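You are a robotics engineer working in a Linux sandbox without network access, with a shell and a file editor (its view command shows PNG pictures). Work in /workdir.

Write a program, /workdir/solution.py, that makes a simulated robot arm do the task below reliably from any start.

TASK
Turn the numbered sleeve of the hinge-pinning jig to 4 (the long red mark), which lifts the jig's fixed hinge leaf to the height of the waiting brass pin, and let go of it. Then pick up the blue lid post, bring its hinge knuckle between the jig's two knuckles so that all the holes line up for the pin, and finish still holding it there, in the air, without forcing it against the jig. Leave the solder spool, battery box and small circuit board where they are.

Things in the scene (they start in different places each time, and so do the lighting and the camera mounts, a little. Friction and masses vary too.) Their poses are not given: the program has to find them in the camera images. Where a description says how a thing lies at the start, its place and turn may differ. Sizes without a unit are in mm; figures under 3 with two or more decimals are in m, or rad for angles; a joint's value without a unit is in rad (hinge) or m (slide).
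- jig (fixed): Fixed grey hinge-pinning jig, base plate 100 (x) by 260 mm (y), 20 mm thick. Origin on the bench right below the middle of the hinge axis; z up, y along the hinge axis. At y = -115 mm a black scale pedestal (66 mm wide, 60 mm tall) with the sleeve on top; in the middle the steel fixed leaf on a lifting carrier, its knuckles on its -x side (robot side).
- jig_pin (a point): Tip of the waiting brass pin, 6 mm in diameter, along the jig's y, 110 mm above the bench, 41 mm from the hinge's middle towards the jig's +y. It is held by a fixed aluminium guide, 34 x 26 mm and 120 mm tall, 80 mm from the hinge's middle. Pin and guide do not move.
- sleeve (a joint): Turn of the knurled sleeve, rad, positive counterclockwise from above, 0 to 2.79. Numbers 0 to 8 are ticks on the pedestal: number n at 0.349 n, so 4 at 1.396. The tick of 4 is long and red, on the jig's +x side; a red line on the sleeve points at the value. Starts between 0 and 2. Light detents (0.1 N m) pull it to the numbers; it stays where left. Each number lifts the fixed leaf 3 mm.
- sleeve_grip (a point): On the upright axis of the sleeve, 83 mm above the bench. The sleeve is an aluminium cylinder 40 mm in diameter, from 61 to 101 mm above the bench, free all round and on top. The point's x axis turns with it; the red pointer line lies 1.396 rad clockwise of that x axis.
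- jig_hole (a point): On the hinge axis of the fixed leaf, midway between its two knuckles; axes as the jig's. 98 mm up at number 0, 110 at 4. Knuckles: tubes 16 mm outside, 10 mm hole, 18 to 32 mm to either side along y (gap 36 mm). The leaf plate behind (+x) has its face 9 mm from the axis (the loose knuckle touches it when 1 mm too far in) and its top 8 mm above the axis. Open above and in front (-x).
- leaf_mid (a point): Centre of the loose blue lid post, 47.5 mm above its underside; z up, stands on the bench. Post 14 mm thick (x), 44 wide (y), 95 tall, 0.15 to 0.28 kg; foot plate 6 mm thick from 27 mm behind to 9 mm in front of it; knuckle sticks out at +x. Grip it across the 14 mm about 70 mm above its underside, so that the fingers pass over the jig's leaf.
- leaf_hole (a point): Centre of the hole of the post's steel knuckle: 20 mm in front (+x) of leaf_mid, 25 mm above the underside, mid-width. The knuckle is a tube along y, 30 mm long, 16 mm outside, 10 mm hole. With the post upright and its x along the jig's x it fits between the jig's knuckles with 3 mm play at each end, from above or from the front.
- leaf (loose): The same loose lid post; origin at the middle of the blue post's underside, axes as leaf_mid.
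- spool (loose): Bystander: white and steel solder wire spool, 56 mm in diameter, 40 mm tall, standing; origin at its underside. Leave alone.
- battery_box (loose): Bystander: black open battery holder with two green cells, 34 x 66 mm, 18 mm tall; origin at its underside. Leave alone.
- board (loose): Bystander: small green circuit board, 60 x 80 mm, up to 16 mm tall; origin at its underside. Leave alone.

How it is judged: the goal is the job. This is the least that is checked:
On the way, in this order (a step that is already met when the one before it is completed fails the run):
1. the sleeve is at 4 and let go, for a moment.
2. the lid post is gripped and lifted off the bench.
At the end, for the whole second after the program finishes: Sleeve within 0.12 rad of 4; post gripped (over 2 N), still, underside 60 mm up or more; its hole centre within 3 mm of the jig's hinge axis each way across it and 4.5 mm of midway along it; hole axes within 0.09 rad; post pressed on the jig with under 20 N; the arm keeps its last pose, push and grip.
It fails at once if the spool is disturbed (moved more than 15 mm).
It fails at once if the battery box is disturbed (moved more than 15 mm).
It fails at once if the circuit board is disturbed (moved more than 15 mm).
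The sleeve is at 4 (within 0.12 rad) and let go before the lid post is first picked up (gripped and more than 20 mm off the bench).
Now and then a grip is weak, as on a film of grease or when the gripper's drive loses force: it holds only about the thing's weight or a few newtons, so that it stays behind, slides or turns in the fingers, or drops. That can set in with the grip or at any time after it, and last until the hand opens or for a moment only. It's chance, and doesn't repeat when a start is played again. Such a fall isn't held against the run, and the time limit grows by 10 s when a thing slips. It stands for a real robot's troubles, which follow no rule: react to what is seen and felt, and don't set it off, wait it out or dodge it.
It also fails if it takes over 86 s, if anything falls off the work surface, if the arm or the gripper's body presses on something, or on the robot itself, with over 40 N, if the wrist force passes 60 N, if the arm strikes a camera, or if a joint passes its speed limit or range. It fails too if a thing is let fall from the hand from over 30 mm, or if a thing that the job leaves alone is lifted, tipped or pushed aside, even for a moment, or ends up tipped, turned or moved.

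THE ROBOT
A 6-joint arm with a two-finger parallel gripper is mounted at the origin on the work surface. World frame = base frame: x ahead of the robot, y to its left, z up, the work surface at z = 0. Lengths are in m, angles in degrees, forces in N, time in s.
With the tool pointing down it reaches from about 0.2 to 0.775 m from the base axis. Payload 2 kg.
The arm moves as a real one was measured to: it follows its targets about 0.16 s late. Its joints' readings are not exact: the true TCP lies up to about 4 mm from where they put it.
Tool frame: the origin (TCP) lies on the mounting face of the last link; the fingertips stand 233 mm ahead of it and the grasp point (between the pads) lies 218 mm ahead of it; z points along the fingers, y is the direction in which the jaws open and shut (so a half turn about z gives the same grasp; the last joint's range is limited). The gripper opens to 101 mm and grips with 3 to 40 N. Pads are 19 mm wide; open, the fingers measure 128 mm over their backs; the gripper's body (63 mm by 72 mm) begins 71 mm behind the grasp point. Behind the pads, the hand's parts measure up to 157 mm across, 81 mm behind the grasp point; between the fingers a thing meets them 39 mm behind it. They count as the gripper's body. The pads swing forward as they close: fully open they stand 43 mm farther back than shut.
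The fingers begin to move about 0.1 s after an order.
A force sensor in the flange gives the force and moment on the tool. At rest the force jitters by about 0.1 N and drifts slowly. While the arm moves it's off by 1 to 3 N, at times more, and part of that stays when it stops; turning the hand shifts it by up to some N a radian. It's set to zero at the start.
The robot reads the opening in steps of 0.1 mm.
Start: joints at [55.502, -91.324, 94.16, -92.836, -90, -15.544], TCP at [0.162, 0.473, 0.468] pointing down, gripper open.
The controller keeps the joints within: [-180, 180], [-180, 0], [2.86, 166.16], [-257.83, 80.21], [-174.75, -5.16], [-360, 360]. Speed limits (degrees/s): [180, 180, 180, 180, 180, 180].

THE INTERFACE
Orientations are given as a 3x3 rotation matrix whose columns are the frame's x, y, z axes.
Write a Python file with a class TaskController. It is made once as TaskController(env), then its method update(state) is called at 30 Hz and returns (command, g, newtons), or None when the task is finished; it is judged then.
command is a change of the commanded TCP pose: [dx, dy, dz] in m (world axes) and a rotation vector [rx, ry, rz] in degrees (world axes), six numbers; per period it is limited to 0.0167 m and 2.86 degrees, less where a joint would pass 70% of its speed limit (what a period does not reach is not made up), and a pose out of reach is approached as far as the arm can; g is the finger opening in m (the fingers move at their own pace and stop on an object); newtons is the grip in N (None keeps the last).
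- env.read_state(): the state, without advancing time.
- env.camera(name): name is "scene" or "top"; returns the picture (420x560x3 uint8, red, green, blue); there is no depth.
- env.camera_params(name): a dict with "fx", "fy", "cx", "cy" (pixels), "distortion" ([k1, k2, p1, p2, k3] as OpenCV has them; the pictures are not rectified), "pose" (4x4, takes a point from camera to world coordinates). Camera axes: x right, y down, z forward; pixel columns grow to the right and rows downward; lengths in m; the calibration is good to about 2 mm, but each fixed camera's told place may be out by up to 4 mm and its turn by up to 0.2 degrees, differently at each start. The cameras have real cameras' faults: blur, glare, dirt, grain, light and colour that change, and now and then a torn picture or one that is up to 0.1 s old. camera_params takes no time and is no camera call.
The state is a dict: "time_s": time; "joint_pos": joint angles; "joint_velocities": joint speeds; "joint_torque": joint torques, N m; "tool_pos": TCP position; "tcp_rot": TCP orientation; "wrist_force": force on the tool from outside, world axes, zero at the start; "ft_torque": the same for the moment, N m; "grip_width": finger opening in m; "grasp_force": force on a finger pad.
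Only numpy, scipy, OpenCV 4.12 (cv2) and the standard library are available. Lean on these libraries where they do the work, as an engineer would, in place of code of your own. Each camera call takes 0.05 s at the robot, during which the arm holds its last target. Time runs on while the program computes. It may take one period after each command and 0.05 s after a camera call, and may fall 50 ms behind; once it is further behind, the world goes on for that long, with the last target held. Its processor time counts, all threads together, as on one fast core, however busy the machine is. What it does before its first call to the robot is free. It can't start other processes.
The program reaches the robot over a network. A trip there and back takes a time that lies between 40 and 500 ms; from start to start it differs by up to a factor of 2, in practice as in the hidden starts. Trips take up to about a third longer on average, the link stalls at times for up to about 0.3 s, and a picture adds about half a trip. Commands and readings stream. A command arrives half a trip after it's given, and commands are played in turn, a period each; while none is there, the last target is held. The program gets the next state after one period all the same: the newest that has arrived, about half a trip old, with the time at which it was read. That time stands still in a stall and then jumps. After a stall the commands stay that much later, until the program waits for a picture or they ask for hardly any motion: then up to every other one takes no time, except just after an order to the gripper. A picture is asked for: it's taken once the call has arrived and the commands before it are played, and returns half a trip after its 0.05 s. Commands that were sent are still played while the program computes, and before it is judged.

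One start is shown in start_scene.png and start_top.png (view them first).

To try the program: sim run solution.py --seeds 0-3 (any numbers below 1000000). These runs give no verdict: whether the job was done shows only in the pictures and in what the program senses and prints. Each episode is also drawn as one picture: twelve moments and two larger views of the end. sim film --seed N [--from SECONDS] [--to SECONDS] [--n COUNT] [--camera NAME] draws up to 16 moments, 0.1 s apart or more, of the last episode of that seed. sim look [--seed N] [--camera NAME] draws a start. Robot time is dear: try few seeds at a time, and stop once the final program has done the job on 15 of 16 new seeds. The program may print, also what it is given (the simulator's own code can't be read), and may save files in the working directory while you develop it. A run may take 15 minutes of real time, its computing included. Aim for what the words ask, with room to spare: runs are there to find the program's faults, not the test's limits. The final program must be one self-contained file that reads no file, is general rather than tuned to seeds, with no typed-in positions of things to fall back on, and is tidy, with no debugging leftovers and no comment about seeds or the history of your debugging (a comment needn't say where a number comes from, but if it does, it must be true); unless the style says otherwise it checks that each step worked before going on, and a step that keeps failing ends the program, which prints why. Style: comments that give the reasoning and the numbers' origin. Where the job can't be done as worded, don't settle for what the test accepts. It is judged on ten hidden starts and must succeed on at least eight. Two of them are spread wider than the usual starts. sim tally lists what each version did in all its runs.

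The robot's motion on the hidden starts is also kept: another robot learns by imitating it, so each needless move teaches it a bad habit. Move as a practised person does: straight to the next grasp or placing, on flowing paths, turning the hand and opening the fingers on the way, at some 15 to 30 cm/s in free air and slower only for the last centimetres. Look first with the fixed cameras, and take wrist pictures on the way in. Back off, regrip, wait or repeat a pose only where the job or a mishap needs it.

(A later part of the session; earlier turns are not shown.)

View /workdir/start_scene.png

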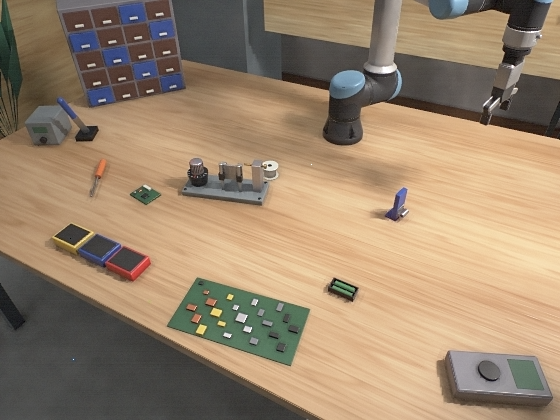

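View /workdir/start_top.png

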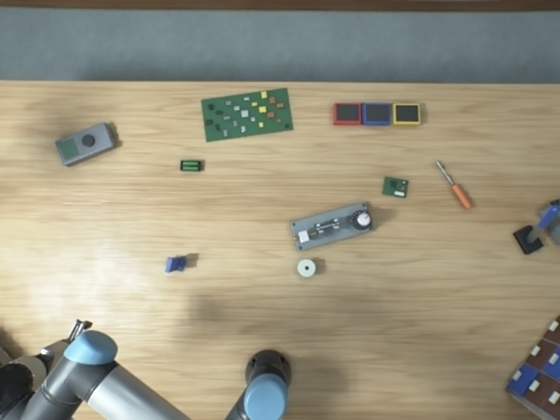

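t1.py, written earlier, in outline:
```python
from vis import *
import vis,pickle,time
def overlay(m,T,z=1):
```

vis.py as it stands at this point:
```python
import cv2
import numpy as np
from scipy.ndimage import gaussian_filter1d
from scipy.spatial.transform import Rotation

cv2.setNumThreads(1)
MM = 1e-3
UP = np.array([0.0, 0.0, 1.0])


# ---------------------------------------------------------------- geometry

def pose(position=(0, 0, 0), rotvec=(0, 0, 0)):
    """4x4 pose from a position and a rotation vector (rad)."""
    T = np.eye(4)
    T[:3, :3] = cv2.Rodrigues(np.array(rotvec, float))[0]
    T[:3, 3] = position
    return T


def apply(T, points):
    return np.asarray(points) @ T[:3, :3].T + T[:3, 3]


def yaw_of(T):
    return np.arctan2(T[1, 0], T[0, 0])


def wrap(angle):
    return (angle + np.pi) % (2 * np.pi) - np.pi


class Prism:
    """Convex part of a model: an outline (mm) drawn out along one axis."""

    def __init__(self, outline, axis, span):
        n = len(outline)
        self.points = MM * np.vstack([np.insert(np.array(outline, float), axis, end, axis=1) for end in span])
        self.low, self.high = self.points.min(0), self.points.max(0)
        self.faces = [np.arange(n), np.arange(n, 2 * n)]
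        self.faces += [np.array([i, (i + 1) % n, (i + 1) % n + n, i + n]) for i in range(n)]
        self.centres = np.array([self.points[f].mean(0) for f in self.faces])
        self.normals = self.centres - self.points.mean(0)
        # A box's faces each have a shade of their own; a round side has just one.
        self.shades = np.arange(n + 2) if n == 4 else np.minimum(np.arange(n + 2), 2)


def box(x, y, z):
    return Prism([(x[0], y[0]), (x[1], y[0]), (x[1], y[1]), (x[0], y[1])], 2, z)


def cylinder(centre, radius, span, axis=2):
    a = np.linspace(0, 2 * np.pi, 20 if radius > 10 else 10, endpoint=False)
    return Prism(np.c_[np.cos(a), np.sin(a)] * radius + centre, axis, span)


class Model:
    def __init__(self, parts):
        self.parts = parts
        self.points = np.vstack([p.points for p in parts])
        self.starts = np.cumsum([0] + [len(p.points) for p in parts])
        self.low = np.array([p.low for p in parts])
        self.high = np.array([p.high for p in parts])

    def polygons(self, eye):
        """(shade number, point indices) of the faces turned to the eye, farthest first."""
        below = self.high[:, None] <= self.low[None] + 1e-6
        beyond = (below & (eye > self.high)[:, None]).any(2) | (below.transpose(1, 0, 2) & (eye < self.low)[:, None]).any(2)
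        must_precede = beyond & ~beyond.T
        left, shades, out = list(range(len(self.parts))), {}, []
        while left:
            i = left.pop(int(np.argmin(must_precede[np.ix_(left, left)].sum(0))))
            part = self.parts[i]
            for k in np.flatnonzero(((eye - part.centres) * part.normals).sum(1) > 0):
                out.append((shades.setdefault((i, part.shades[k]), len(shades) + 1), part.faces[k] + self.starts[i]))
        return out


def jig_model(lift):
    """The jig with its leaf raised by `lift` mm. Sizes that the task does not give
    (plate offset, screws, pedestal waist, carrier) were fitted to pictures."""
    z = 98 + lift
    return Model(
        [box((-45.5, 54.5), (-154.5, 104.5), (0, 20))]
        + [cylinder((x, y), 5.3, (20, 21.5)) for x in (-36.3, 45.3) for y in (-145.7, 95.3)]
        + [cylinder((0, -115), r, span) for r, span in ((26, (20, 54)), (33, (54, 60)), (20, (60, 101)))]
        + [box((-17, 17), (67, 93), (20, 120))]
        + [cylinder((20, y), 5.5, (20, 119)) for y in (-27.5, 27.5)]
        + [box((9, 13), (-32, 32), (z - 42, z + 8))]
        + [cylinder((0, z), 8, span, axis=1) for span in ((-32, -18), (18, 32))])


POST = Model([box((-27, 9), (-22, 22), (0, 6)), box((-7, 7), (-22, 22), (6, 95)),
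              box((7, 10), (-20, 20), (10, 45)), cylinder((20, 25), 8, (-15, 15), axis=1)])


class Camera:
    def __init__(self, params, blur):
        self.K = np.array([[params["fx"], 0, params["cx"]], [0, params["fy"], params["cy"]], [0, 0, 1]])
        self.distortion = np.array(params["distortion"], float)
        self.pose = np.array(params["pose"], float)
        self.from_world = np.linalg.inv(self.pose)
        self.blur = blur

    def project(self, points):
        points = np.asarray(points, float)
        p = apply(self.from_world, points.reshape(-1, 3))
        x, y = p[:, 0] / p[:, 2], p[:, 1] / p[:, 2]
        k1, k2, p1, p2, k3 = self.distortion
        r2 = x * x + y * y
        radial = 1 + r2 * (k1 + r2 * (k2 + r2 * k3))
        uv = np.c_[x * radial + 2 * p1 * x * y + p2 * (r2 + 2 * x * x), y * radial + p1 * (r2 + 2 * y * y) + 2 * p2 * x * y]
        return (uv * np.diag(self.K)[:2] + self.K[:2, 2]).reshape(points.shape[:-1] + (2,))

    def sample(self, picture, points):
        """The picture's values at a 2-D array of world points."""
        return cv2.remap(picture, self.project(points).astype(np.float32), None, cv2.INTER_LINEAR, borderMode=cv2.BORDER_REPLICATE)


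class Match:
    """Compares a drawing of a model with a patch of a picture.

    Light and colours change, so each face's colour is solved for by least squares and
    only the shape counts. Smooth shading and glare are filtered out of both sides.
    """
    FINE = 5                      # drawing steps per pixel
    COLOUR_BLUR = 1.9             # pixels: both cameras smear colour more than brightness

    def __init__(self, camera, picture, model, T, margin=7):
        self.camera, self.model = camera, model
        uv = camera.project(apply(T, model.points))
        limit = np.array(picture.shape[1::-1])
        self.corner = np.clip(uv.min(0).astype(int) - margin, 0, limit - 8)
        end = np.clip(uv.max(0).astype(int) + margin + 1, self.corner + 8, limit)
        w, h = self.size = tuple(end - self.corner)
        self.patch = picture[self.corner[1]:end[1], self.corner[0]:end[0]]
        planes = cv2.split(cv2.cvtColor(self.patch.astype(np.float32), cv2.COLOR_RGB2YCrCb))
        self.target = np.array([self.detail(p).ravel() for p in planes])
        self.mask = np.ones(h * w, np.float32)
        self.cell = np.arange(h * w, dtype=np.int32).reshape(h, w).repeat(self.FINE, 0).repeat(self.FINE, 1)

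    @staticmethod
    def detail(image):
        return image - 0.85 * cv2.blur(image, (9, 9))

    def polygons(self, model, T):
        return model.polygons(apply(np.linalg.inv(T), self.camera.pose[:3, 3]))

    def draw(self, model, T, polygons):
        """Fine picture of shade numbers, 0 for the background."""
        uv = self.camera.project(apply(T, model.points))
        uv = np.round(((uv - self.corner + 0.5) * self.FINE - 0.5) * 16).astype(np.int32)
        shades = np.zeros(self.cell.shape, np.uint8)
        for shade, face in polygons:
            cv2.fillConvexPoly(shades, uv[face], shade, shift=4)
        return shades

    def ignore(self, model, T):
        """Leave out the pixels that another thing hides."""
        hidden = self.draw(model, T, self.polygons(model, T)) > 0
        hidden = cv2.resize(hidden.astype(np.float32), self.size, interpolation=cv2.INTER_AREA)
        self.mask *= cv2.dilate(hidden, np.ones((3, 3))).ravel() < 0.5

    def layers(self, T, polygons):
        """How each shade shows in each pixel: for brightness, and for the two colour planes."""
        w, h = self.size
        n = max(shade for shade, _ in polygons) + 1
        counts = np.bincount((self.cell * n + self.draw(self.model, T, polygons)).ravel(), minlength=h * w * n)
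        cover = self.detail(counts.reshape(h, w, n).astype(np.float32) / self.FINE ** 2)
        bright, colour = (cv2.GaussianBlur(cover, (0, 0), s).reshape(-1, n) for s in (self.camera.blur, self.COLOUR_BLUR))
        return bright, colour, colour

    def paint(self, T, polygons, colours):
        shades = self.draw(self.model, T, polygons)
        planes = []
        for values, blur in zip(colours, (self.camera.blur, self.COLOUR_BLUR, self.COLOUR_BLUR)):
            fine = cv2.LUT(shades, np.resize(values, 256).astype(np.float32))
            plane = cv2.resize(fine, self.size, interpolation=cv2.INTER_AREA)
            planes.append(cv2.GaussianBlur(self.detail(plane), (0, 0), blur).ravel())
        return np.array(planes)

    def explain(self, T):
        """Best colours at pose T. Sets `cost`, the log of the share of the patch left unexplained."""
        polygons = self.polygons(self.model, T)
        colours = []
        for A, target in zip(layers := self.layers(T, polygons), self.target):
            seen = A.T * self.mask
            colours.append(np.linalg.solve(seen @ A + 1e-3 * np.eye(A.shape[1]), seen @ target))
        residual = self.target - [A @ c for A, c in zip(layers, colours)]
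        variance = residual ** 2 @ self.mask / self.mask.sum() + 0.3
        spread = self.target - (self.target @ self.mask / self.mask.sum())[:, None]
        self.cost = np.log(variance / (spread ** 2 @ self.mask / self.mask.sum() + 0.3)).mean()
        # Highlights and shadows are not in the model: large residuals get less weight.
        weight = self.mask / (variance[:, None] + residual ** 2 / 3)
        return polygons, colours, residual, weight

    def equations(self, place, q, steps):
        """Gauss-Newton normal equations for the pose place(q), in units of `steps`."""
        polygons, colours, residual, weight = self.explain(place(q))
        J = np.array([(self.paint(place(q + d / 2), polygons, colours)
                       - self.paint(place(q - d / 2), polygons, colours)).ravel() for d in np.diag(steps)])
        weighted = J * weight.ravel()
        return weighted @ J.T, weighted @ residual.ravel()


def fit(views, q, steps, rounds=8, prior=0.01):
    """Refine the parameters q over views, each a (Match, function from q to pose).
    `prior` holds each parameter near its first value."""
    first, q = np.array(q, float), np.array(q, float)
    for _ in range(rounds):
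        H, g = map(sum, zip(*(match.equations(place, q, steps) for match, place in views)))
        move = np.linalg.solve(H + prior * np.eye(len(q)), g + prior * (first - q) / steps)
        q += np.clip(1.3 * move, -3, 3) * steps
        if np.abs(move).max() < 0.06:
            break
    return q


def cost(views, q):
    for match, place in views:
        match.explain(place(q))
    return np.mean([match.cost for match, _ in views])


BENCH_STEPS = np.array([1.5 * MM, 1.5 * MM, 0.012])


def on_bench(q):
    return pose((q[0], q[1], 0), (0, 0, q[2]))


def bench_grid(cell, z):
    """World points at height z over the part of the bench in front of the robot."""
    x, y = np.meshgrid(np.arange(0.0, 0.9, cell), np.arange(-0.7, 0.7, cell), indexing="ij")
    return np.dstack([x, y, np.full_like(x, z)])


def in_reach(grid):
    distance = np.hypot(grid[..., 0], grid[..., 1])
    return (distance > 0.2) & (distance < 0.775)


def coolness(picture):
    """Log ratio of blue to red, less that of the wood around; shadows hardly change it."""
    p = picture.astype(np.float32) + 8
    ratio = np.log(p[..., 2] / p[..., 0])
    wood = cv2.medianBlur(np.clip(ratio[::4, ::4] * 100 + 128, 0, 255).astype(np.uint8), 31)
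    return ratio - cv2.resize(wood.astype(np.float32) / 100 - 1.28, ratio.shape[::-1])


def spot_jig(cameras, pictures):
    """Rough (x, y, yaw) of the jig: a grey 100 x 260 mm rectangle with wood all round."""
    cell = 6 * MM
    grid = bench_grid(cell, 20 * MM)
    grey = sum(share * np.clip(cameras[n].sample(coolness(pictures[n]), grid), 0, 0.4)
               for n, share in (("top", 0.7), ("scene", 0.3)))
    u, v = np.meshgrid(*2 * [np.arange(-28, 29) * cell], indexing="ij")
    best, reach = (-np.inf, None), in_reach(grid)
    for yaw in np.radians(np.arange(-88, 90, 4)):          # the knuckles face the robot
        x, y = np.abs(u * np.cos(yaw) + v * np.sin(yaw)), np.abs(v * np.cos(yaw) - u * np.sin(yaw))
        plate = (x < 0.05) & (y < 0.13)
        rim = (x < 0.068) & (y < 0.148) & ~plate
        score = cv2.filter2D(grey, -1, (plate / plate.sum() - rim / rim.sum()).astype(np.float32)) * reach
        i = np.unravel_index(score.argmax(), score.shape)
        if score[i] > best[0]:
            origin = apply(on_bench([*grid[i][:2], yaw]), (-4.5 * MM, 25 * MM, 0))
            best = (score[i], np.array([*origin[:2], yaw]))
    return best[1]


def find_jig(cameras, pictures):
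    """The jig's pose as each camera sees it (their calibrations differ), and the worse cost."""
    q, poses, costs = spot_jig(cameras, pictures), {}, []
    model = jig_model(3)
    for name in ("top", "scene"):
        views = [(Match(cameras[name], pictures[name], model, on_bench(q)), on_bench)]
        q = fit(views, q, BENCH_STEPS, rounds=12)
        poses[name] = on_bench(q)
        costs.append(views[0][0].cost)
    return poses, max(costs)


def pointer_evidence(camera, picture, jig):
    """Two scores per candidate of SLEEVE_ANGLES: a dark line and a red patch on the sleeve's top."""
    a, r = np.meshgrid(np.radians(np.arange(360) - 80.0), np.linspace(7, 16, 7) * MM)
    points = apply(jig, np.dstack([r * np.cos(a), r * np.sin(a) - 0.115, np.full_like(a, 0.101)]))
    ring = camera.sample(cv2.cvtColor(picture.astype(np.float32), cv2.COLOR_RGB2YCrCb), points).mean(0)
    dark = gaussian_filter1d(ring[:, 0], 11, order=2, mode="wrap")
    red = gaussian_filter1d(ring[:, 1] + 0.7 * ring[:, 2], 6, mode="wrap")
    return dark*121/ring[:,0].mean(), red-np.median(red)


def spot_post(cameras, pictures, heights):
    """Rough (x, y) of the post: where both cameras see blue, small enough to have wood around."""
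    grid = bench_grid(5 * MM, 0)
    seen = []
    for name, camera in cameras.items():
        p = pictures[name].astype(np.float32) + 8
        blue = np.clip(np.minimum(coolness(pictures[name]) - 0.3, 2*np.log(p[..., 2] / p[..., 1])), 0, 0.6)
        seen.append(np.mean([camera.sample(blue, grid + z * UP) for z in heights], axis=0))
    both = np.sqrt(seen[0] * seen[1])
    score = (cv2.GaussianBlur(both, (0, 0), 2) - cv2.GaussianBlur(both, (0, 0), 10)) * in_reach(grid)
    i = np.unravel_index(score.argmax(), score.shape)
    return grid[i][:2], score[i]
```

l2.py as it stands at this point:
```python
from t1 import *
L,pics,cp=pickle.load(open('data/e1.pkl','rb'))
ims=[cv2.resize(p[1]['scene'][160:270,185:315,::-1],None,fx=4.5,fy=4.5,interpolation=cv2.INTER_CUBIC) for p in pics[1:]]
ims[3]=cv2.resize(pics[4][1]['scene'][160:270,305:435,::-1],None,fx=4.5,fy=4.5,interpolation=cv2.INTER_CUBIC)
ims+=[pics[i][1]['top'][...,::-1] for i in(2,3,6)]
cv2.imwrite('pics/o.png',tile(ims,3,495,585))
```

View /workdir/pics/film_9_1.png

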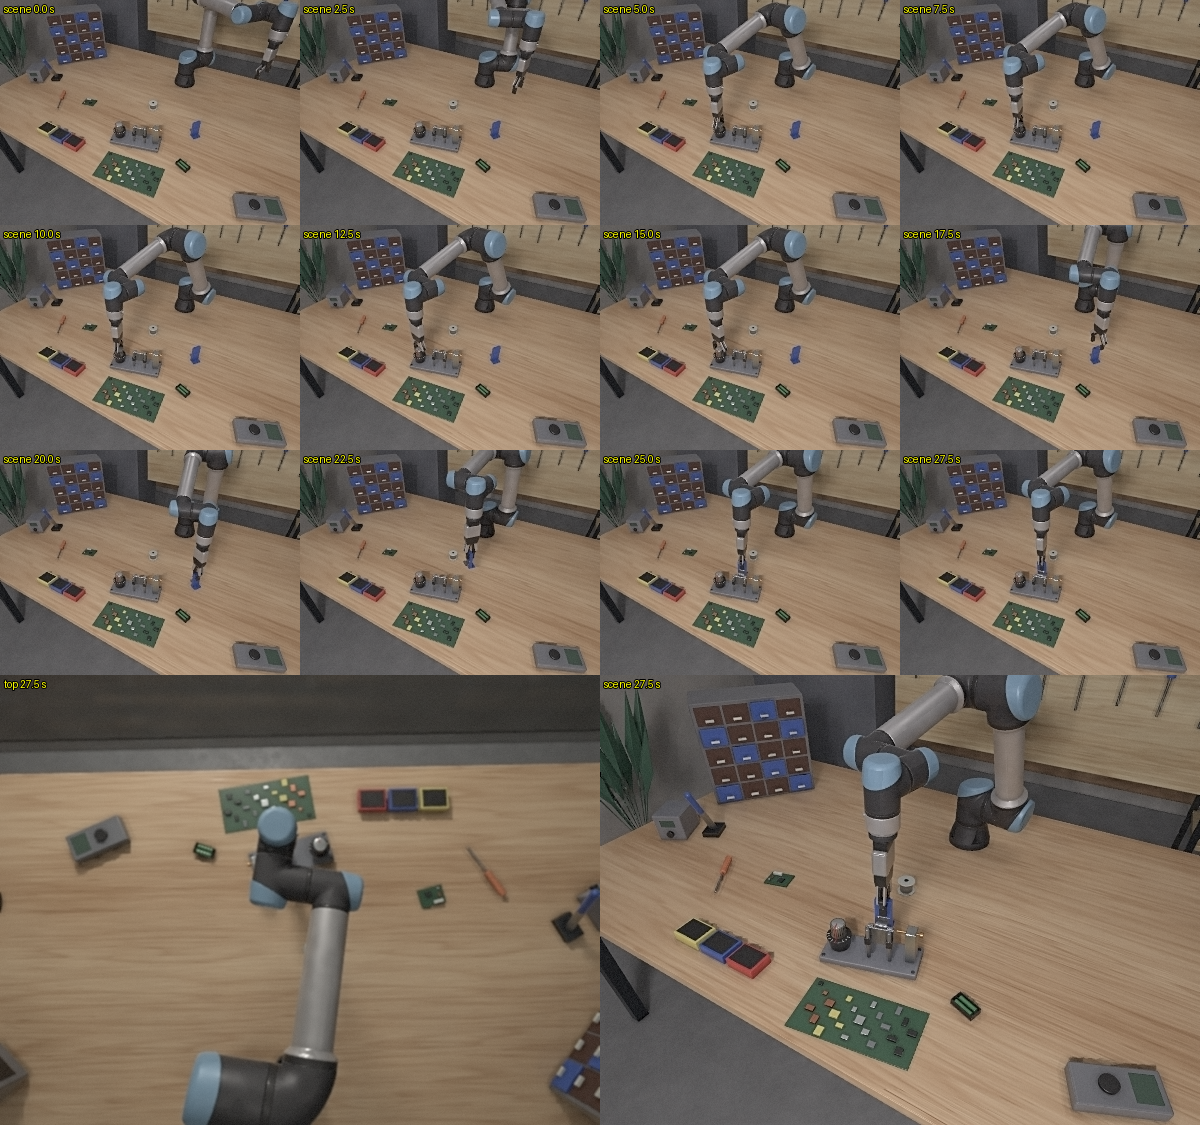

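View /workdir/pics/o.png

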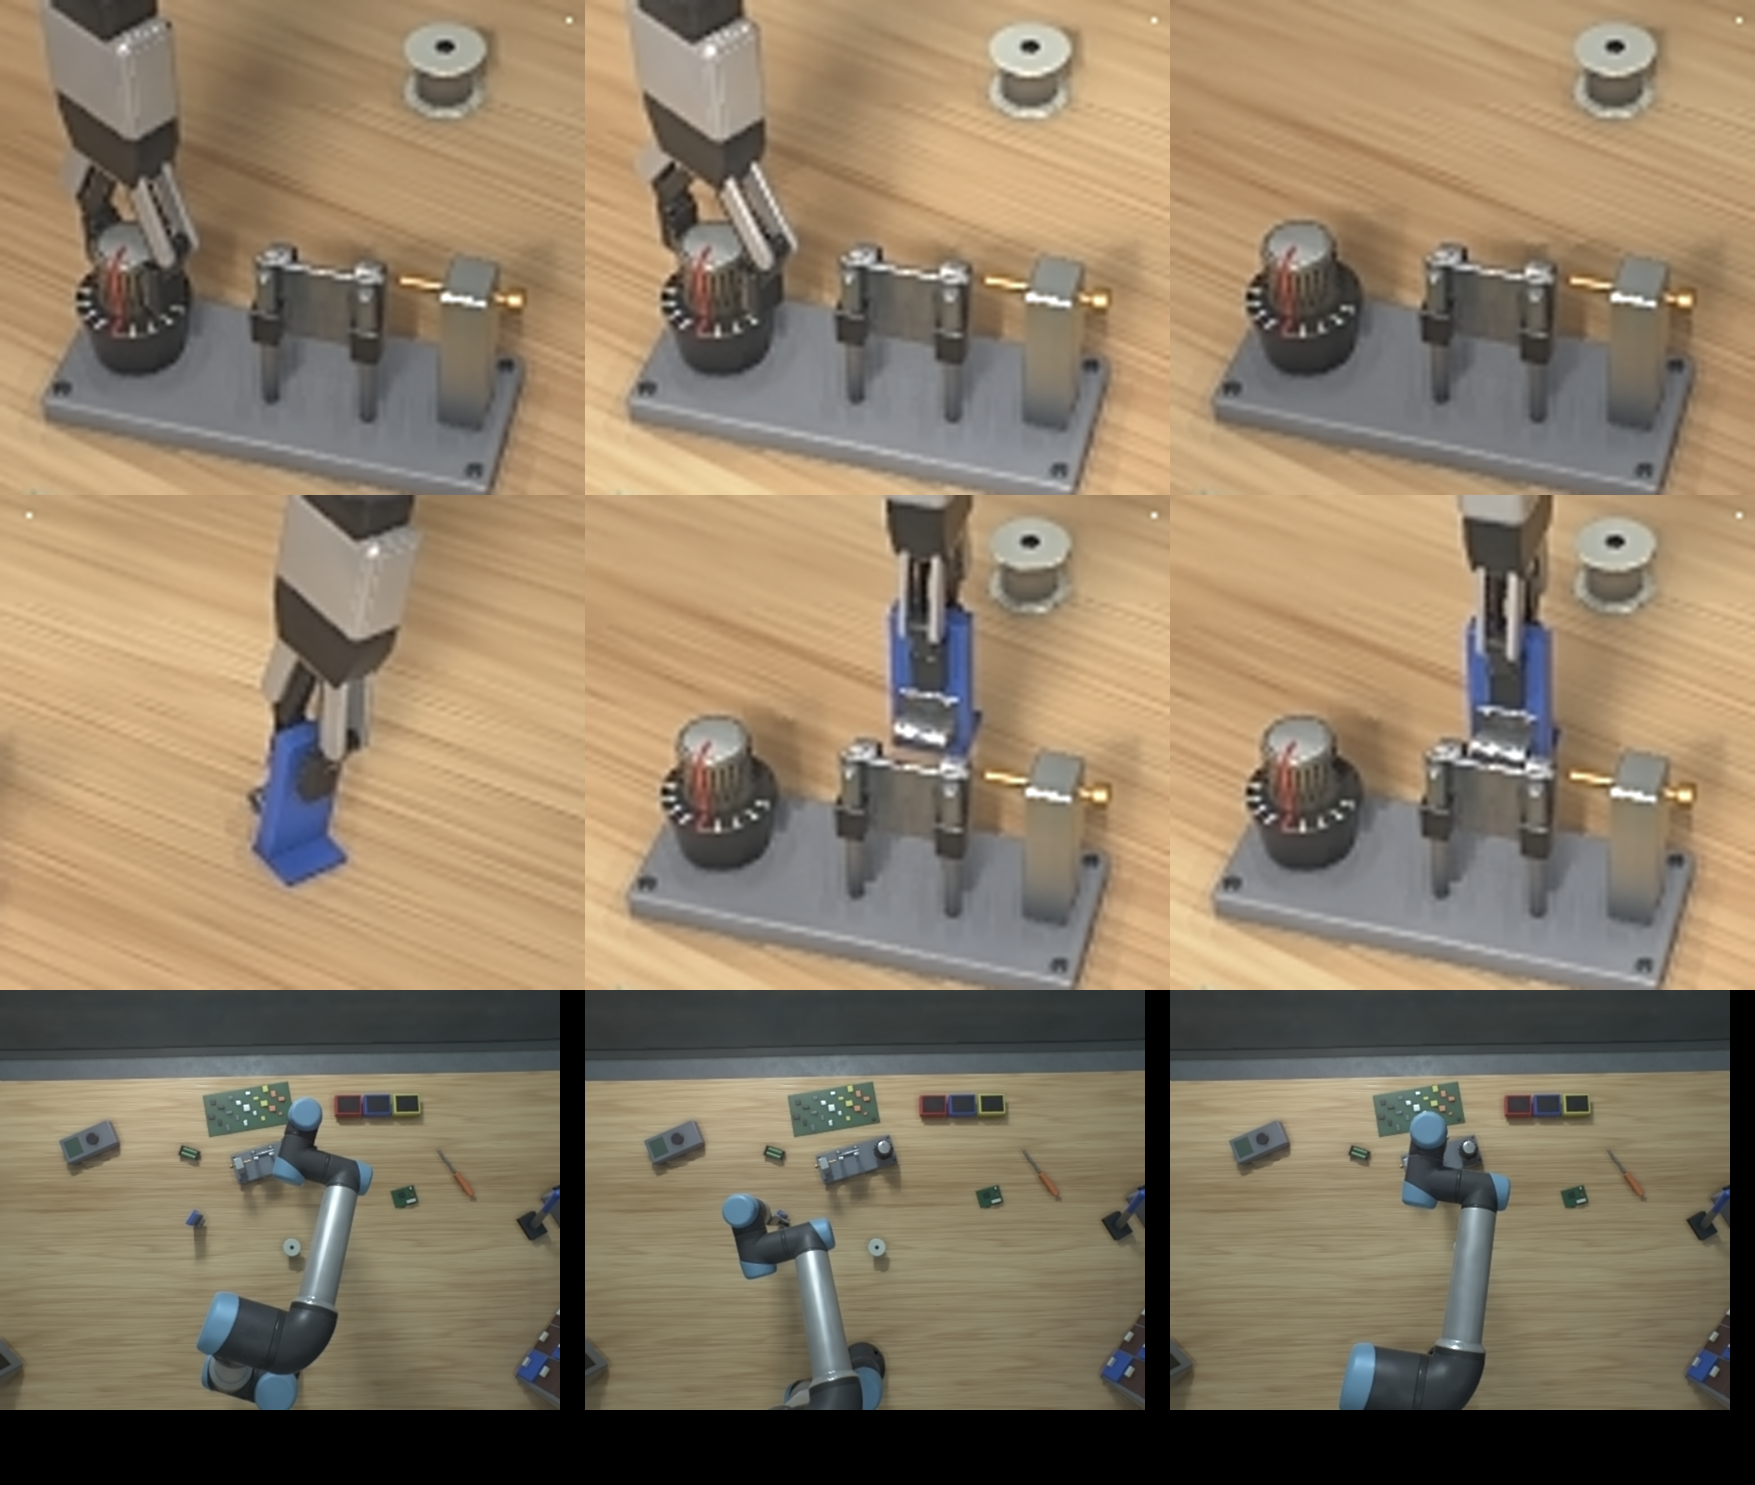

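```bash
cd /workdir; cat > t5.py <<'E'
from t1 import *
L,pics,cp=pickle.load(open('data/e1.pkl','rb'))
# scene edge profile / sharpening, post geometry
cases=[]
for d in D:
    C={'top':Camera(d['top_p'],0.8),'scene':Camera(d['scene_p'],0.6)}
    out=[]
    for k in range(4):
        P={n:d[n][k] for n in C}; J,c=find_jig(C,P)
        et=pointer_evidence(C['top'],P['top'],J['top']);es=pointer_evidence(C['scene'],P['scene'],J['scene'])
        e=et[0]/.05+et[1]/5+es[1]/12
        print(c.round(2),[(J[n][:2,3]*1e3).round(1).tolist()+[round(float(yaw_of(J[n]))*57.3,2)] for n in C],e[np.r_[-20:180]].argmax()-20,e.max().round(2))
    xy,s=spot_post(C,P,(.02,.05,.08))
    V=[(Match(C[n],np.median(d[n],0),POST,on_bench([*xy,0]),10),(lambda q,o=(J[n]-J['top'])[:2,3]:on_bench([*(q[:2]+o),q[2]]))) for n in C]
    st=np.array([.002,.002,.06])
    H=[fit(V,[*xy,y],st,3) for y in np.radians(np.arange(0,360,30))]; q=fit(V,min(H,key=lambda q:cost(V,q)),st)
    cases.append((V[1][0],np.r_[q[:2]+(J['scene']-J['top'])[:2,3],q[2]]))
pickle.dump(cases,open('data/cases.pkl','wb'))
print(D[1]['scene'][0][228,355:385].T); print(D[3]['scene'][0][232,375:405].T)
E
OPENBLAS_NUM_THREADS=1 python3 t5.py
```

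```text
-0.91 [[613.4, -42.3, -17.05], [603.2, -45.0, -16.82]] 40 2.11
-0.9 [[613.4, -42.3, -17.06], [603.0, -45.1, -16.82]] 40 2.1
-0.86 [[613.4, -42.3, -17.09], [602.8, -45.4, -16.94]] 40 2.21
-0.87 [[613.4, -42.3, -17.09], [603.2, -44.9, -16.84]] 40 2.07
-0.79 [[665.7, 33.6, 15.26], [671.9, 30.3, 15.75]] 18 2.12
-0.79 [[665.7, 33.5, 15.25], [672.0, 30.4, 15.73]] 17 2.14
-0.78 [[665.8, 33.5, 15.28], [672.2, 30.4, 15.62]] 17 2.03
-0.79 [[665.7, 33.6, 15.25], [672.2, 30.4, 15.66]] 17 2.06
-1.08 [[576.6, -116.3, 2.76], [578.9, -113.6, 2.97]] 0 1.77
-1.1 [[576.6, -116.2, 2.75], [579.0, -113.5, 2.89]] 0 1.79
-1.1 [[576.6, -116.2, 2.74], [579.0, -113.6, 2.96]] 0 1.68
-1.1 [[576.5, -116.2, 2.75], [578.9, -113.7, 2.99]] 0 1.81
-0.91 [[449.4, -145.2, -14.11], [449.3, -139.0, -14.08]] 13 1.95
-0.92 [[449.4, -145.2, -14.16], [449.3, -139.0, -14.02]] 15 1.81
-0.94 [[449.3, -145.8, -14.13], [449.1, -139.2, -14.06]] 17 1.88
-0.91 [[449.4, -145.2, -14.11], [449.4, -138.9, -14.04]] 13 1.9
-0.89 [[470.6, -84.4, -4.24], [475.9, -83.0, -4.18]] 40 1.97
-0.9 [[470.6, -84.6, -4.15], [475.6, -83.2, -4.17]] 38 2.0
-0.88 [[470.7, -84.6, -4.17], [475.7, -83.0, -4.14]] 38 1.94
-0.92 [[470.6, -84.6, -4.16], [475.9, -82.9, -4.15]] 39 1.88
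-0.92 [[517.4, -38.1, -14.72], [518.2, -38.6, -14.16]] 17 2.07
-0.93 [[517.4, -38.1, -14.7], [518.1, -38.7, -14.15]] 17 1.97
-0.91 [[517.4, -38.1, -14.71], [518.0, -38.7, -14.14]] 17 2.02
-0.91 [[517.4, -38.1, -14.71], [518.1, -38.7, -14.12]] 17 2.02
-0.87 [[460.8, 51.4, -7.58], [460.4, 48.4, -6.98]] -1 2.31
-0.89 [[460.7, 51.4, -7.58], [460.8, 48.3, -6.97]] -1 2.38
-0.91 [[460.7, 51.4, -7.58], [460.9, 48.2, -6.97]] -1 2.15
-0.9 [[460.7, 51.4, -7.59], [460.3, 48.3, -7.04]] -1 2.33
-1.21 [[566.7, 11.8, -9.27], [565.9, 15.3, -9.55]] 15 1.98
-1.21 [[566.7, 11.8, -9.31], [565.8, 15.2, -9.51]] 16 1.95
-1.21 [[566.7, 11.8, -9.28], [565.8, 15.2, -9.51]] 16 1.96
-1.26 [[566.7, 11.8, -9.26], [565.8, 15.3, -9.53]] 15 1.98
[[217 205 204 200 172  97 105  90  84  81  81  77  78  79  79  78  78  78  77  78  80  84 111 178 181 190 193 194 192 189]
 [181 172 171 172 150  84 103  99 101 102 104 100 101 101 102 100 100 100  99  98  97  93 107 161 155 159 159 159 157 154]
 [137 128 130 137 128  80 120 137 155 166 171 169 169 169 169 167 167 166 164 162 154 134 126 154 129 122 119 117 115 111]]
[[147 145 147 149 138 119  90  87  83  81  80  80  80  80  80  80  80  80  80  80  80  82  88 182 197 199 197 193 189 188]
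 [112 110 113 117 111  98  78  82  83  83  82  82  82  82  82  82  82  82  82  81  81  79  76 160 166 163 159 155 150 149]
 [ 77  76  80  90  96 101  99 119 130 133 134 134 134 134 134 134 133 133 133 132 129 116  95 156 141 127 117 112 108 107]]
```

```bash
cd /workdir; python3 - <<'E'
s=open('vis.py').read()
s=s.replace('''    def __init__(self, params, blur):''','''    def __init__(self, params, blur, halo=0):''')
s=s.replace('''        self.blur = blur
''','''        # Brightness is blurred by `blur` pixels, and sharpening leaves a halo along edges.
        soft, wide = (cv2.getGaussianKernel(7, sigma) for sigma in (blur, np.hypot(blur, 1.0)))
        self.smear = ((1 + halo) * soft @ soft.T - halo * wide @ wide.T).astype(np.float32)
''')
s=s.replace('''        bright, colour = (cv2.GaussianBlur(cover, (0, 0), s).reshape(-1, n) for s in (self.camera.blur, self.COLOUR_BLUR))
''','''        bright, colour = (self.soften(cover, plane).reshape(-1, n) for plane in (0, 1))
''')
s=s.replace('''        for values, blur in zip(colours, (self.camera.blur, self.COLOUR_BLUR, self.COLOUR_BLUR)):''','''        for plane, values in enumerate(colours):''')
s=s.replace('''            plane = cv2.resize(fine, self.size, interpolation=cv2.INTER_AREA)
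            planes.append(cv2.GaussianBlur(self.detail(plane), (0, 0), blur).ravel())''','''            coarse = cv2.resize(fine, self.size, interpolation=cv2.INTER_AREA)
            planes.append(self.soften(self.detail(coarse), plane).ravel())''')
s=s.replace('''    def polygons(self, model, T):''','''    def soften(self, image, plane):
        if plane == 0:
            return cv2.filter2D(image, -1, self.camera.smear)
        return cv2.GaussianBlur(image, (0, 0), self.COLOUR_BLUR)

    def polygons(self, model, T):''')
open('vis.py','w').write(s)
E
cat > t6.py <<'E'
from t1 import *
cases=pickle.load(open('data/cases.pkl','rb'))
L,pics,cp=pickle.load(open('data/e1.pkl','rb'))
def setc(b,h):
    k=Camera(cp['scene'],b,h).smear
    for m,q in cases: m.camera.smear=k
def tot(re=False):
    c=0
    for i,(m,q) in enumerate(cases):
        if re: q[:]=fit([(m,on_bench)],q,np.array([.0015,.0015,.04]))
        c+=cost([(m,on_bench)],q)
    return c/8
for b in(.3,.45,.6,.75):
    r=[]
    for h in(0,.4,.8,1.2,1.8): setc(b,h); r.append(tot(True))
    print(b,np.array(r))
setc(.5,.8);tot(True)
for cb in(1.3,1.6,1.9,2.2,2.5): Match.COLOUR_BLUR=cb;print(cb,tot())
Match.COLOUR_BLUR=1.9
g=dict(px=10,py=20,z0=10,z1=45,n0=22,n1=28,ny=15,f0=-27,f1=9,e=0,fh=6)
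def mk(g):
    G=type('G',(),g);e=G.e
    M=Model([box((G.f0,G.f1),(-22+e,22-e),(0,G.fh)),box((-7+e,7-e),(-22+e,22-e),(G.fh,95-e)),box((7-e,G.px),(-G.py,G.py),(G.z0,G.z1)),box((G.px,13),(-15,15),(G.n0,G.n1)),cylinder((20,25),8,(-15,15),axis=1)])
    for m,q in cases:m.model=M
    return tot()
for it in range(3):
    mk(g);c0=tot(True)
    for k in g:
        st=.25 if k=='e' else .5 if k in('px','f0','f1','fh') else 1
        for s in(st,-st):
            while (c:=mk({**g,k:g[k]+s}))<c0-1e-4: c0=c;g[k]+=s
    print(c0,g)
mk(g);cv2.imwrite('pics/o.png',tile([overlay(m,on_bench(q),2) for m,q in cases],4,560,440))
E
OPENBLAS_NUM_THREADS=1 python3 t6.py
```

View /workdir/pics/o.png

```text
0.3 [-2.17 -2.16 -2.15 -2.13 -2.11]
0.45 [-2.17 -2.17 -2.17 -2.16 -2.13]
0.6 [-2.16 -2.17 -2.17 -2.17 -2.16]
0.75 [-2.15 -2.16 -2.16 -2.16 -2.17]
1.3 -2.184040255296912
1.6 -2.3041776917039867
1.9 -2.169663571396906
2.2 -1.93373881271688
2.5 -1.7075927177421093
-2.224489931612399 {'px': 9.5, 'py': 20, 'z0': 11, 'z1': 44, 'n0': 14, 'n1': 31, 'ny': 15, 'f0': -28.5, 'f1': 9, 'e': 0.25, 'fh': 5.5}
-2.262140392938394 {'px': 9.0, 'py': 20, 'z0': 10, 'z1': 44, 'n0': 17, 'n1': 30, 'ny': 15, 'f0': -28.5, 'f1': 8.5, 'e': 0.25, 'fh': 5.0}
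-2.263755539581888 {'px': 9.0, 'py': 20, 'z0': 10, 'z1': 44, 'n0': 17, 'n1': 31, 'ny': 15, 'f0': -28.5, 'f1': 9.0, 'e': 0.5, 'fh': 5.0}
```

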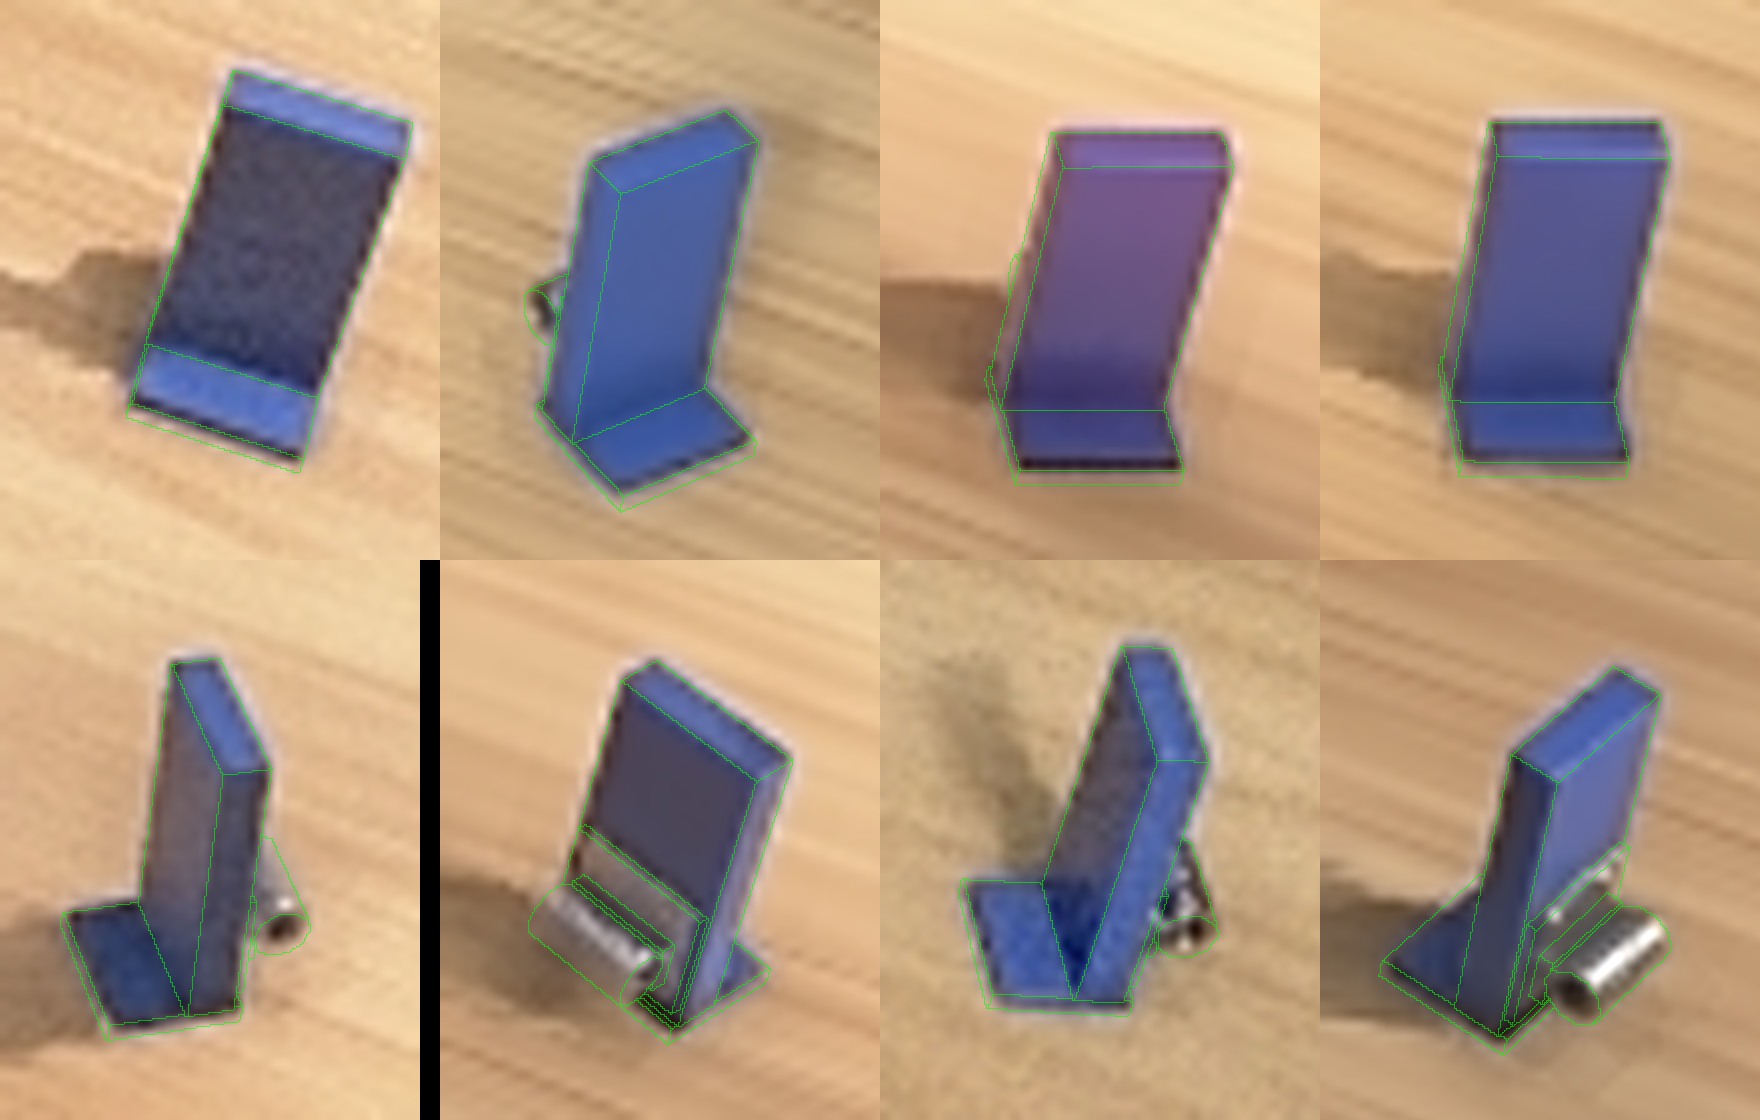

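```bash
cd /workdir; python3 - <<'E'
s=open('vis.py').read()
s=s.replace('''    def __init__(self, outline, axis, span):
''','''    def __init__(self, outline, axis, span, paint=None):
''')
s=s.replace('''        # A box's faces each have a shade of their own; a round side has just one.
        self.shades = np.arange(n + 2) if n == 4 else np.minimum(np.arange(n + 2), 2)
''','''        # Faces of one paint that look the same way share a shade; a round side has just one.
        self.shades = [(paint or id(self), k if n == 4 else min(k, 2)) for k in range(n + 2)]
''')
s=s.replace('''def box(x, y, z):
    return Prism([(x[0], y[0]), (x[1], y[0]), (x[1], y[1]), (x[0], y[1])], 2, z)''','''def box(x, y, z, paint=None):
    return Prism([(x[0], y[0]), (x[1], y[0]), (x[1], y[1]), (x[0], y[1])], 2, z, paint)''')
s=s.replace("setdefault((i, part.shades[k]),","setdefault(part.shades[k],")
s=s.replace("COLOUR_BLUR = 1.9","COLOUR_BLUR = 1.6")
open('vis.py','w').write(s)
s=open('t6.py').read()
s=s.replace("(0,G.fh))","(0,G.fh),'b')").replace("95-e))","95-e),'b')").replace("(G.z0,G.z1))","(G.z0,G.z1),'s')").replace("(G.n0,G.n1))","(G.n0,G.n1),'s')")
a=s.index("for b in(.3");b=s.index("g=dict")
s=s[:a]+"setc(.55,.8)\n"+s[b:]+'''
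for b in(.3,.45,.6,.75):
    r=[]
    for h in(0,.4,.8,1.2,1.8): setc(b,h); r.append(tot(True))
    print(b,np.array(r))
'''
open('t6.py','w').write(s)
E
OPENBLAS_NUM_THREADS=1 python3 t6.py
```

View /workdir/pics/o.png

```text
-2.207508872437148 {'px': 9.0, 'py': 22, 'z0': 0, 'z1': 46, 'n0': 26, 'n1': 29, 'ny': 15, 'f0': -25.5, 'f1': 8.5, 'e': 0.25, 'fh': 5.5}
-2.257003326782336 {'px': 9.0, 'py': 21, 'z0': 1, 'z1': 45, 'n0': 26, 'n1': 29, 'ny': 15, 'f0': -25.5, 'f1': 9.0, 'e': 0.5, 'fh': 5.5}
-2.28841413261071 {'px': 9.0, 'py': 21, 'z0': 1, 'z1': 45, 'n0': 26, 'n1': 29, 'ny': 15, 'f0': -26.0, 'f1': 9.5, 'e': 0.5, 'fh': 5.5}
0.3 [-2.28 -2.28 -2.26 -2.25 -2.22]
0.45 [-2.28 -2.29 -2.28 -2.27 -2.25]
0.6 [-2.26 -2.28 -2.28 -2.28 -2.27]
0.75 [-2.24 -2.25 -2.26 -2.26 -2.26]
```

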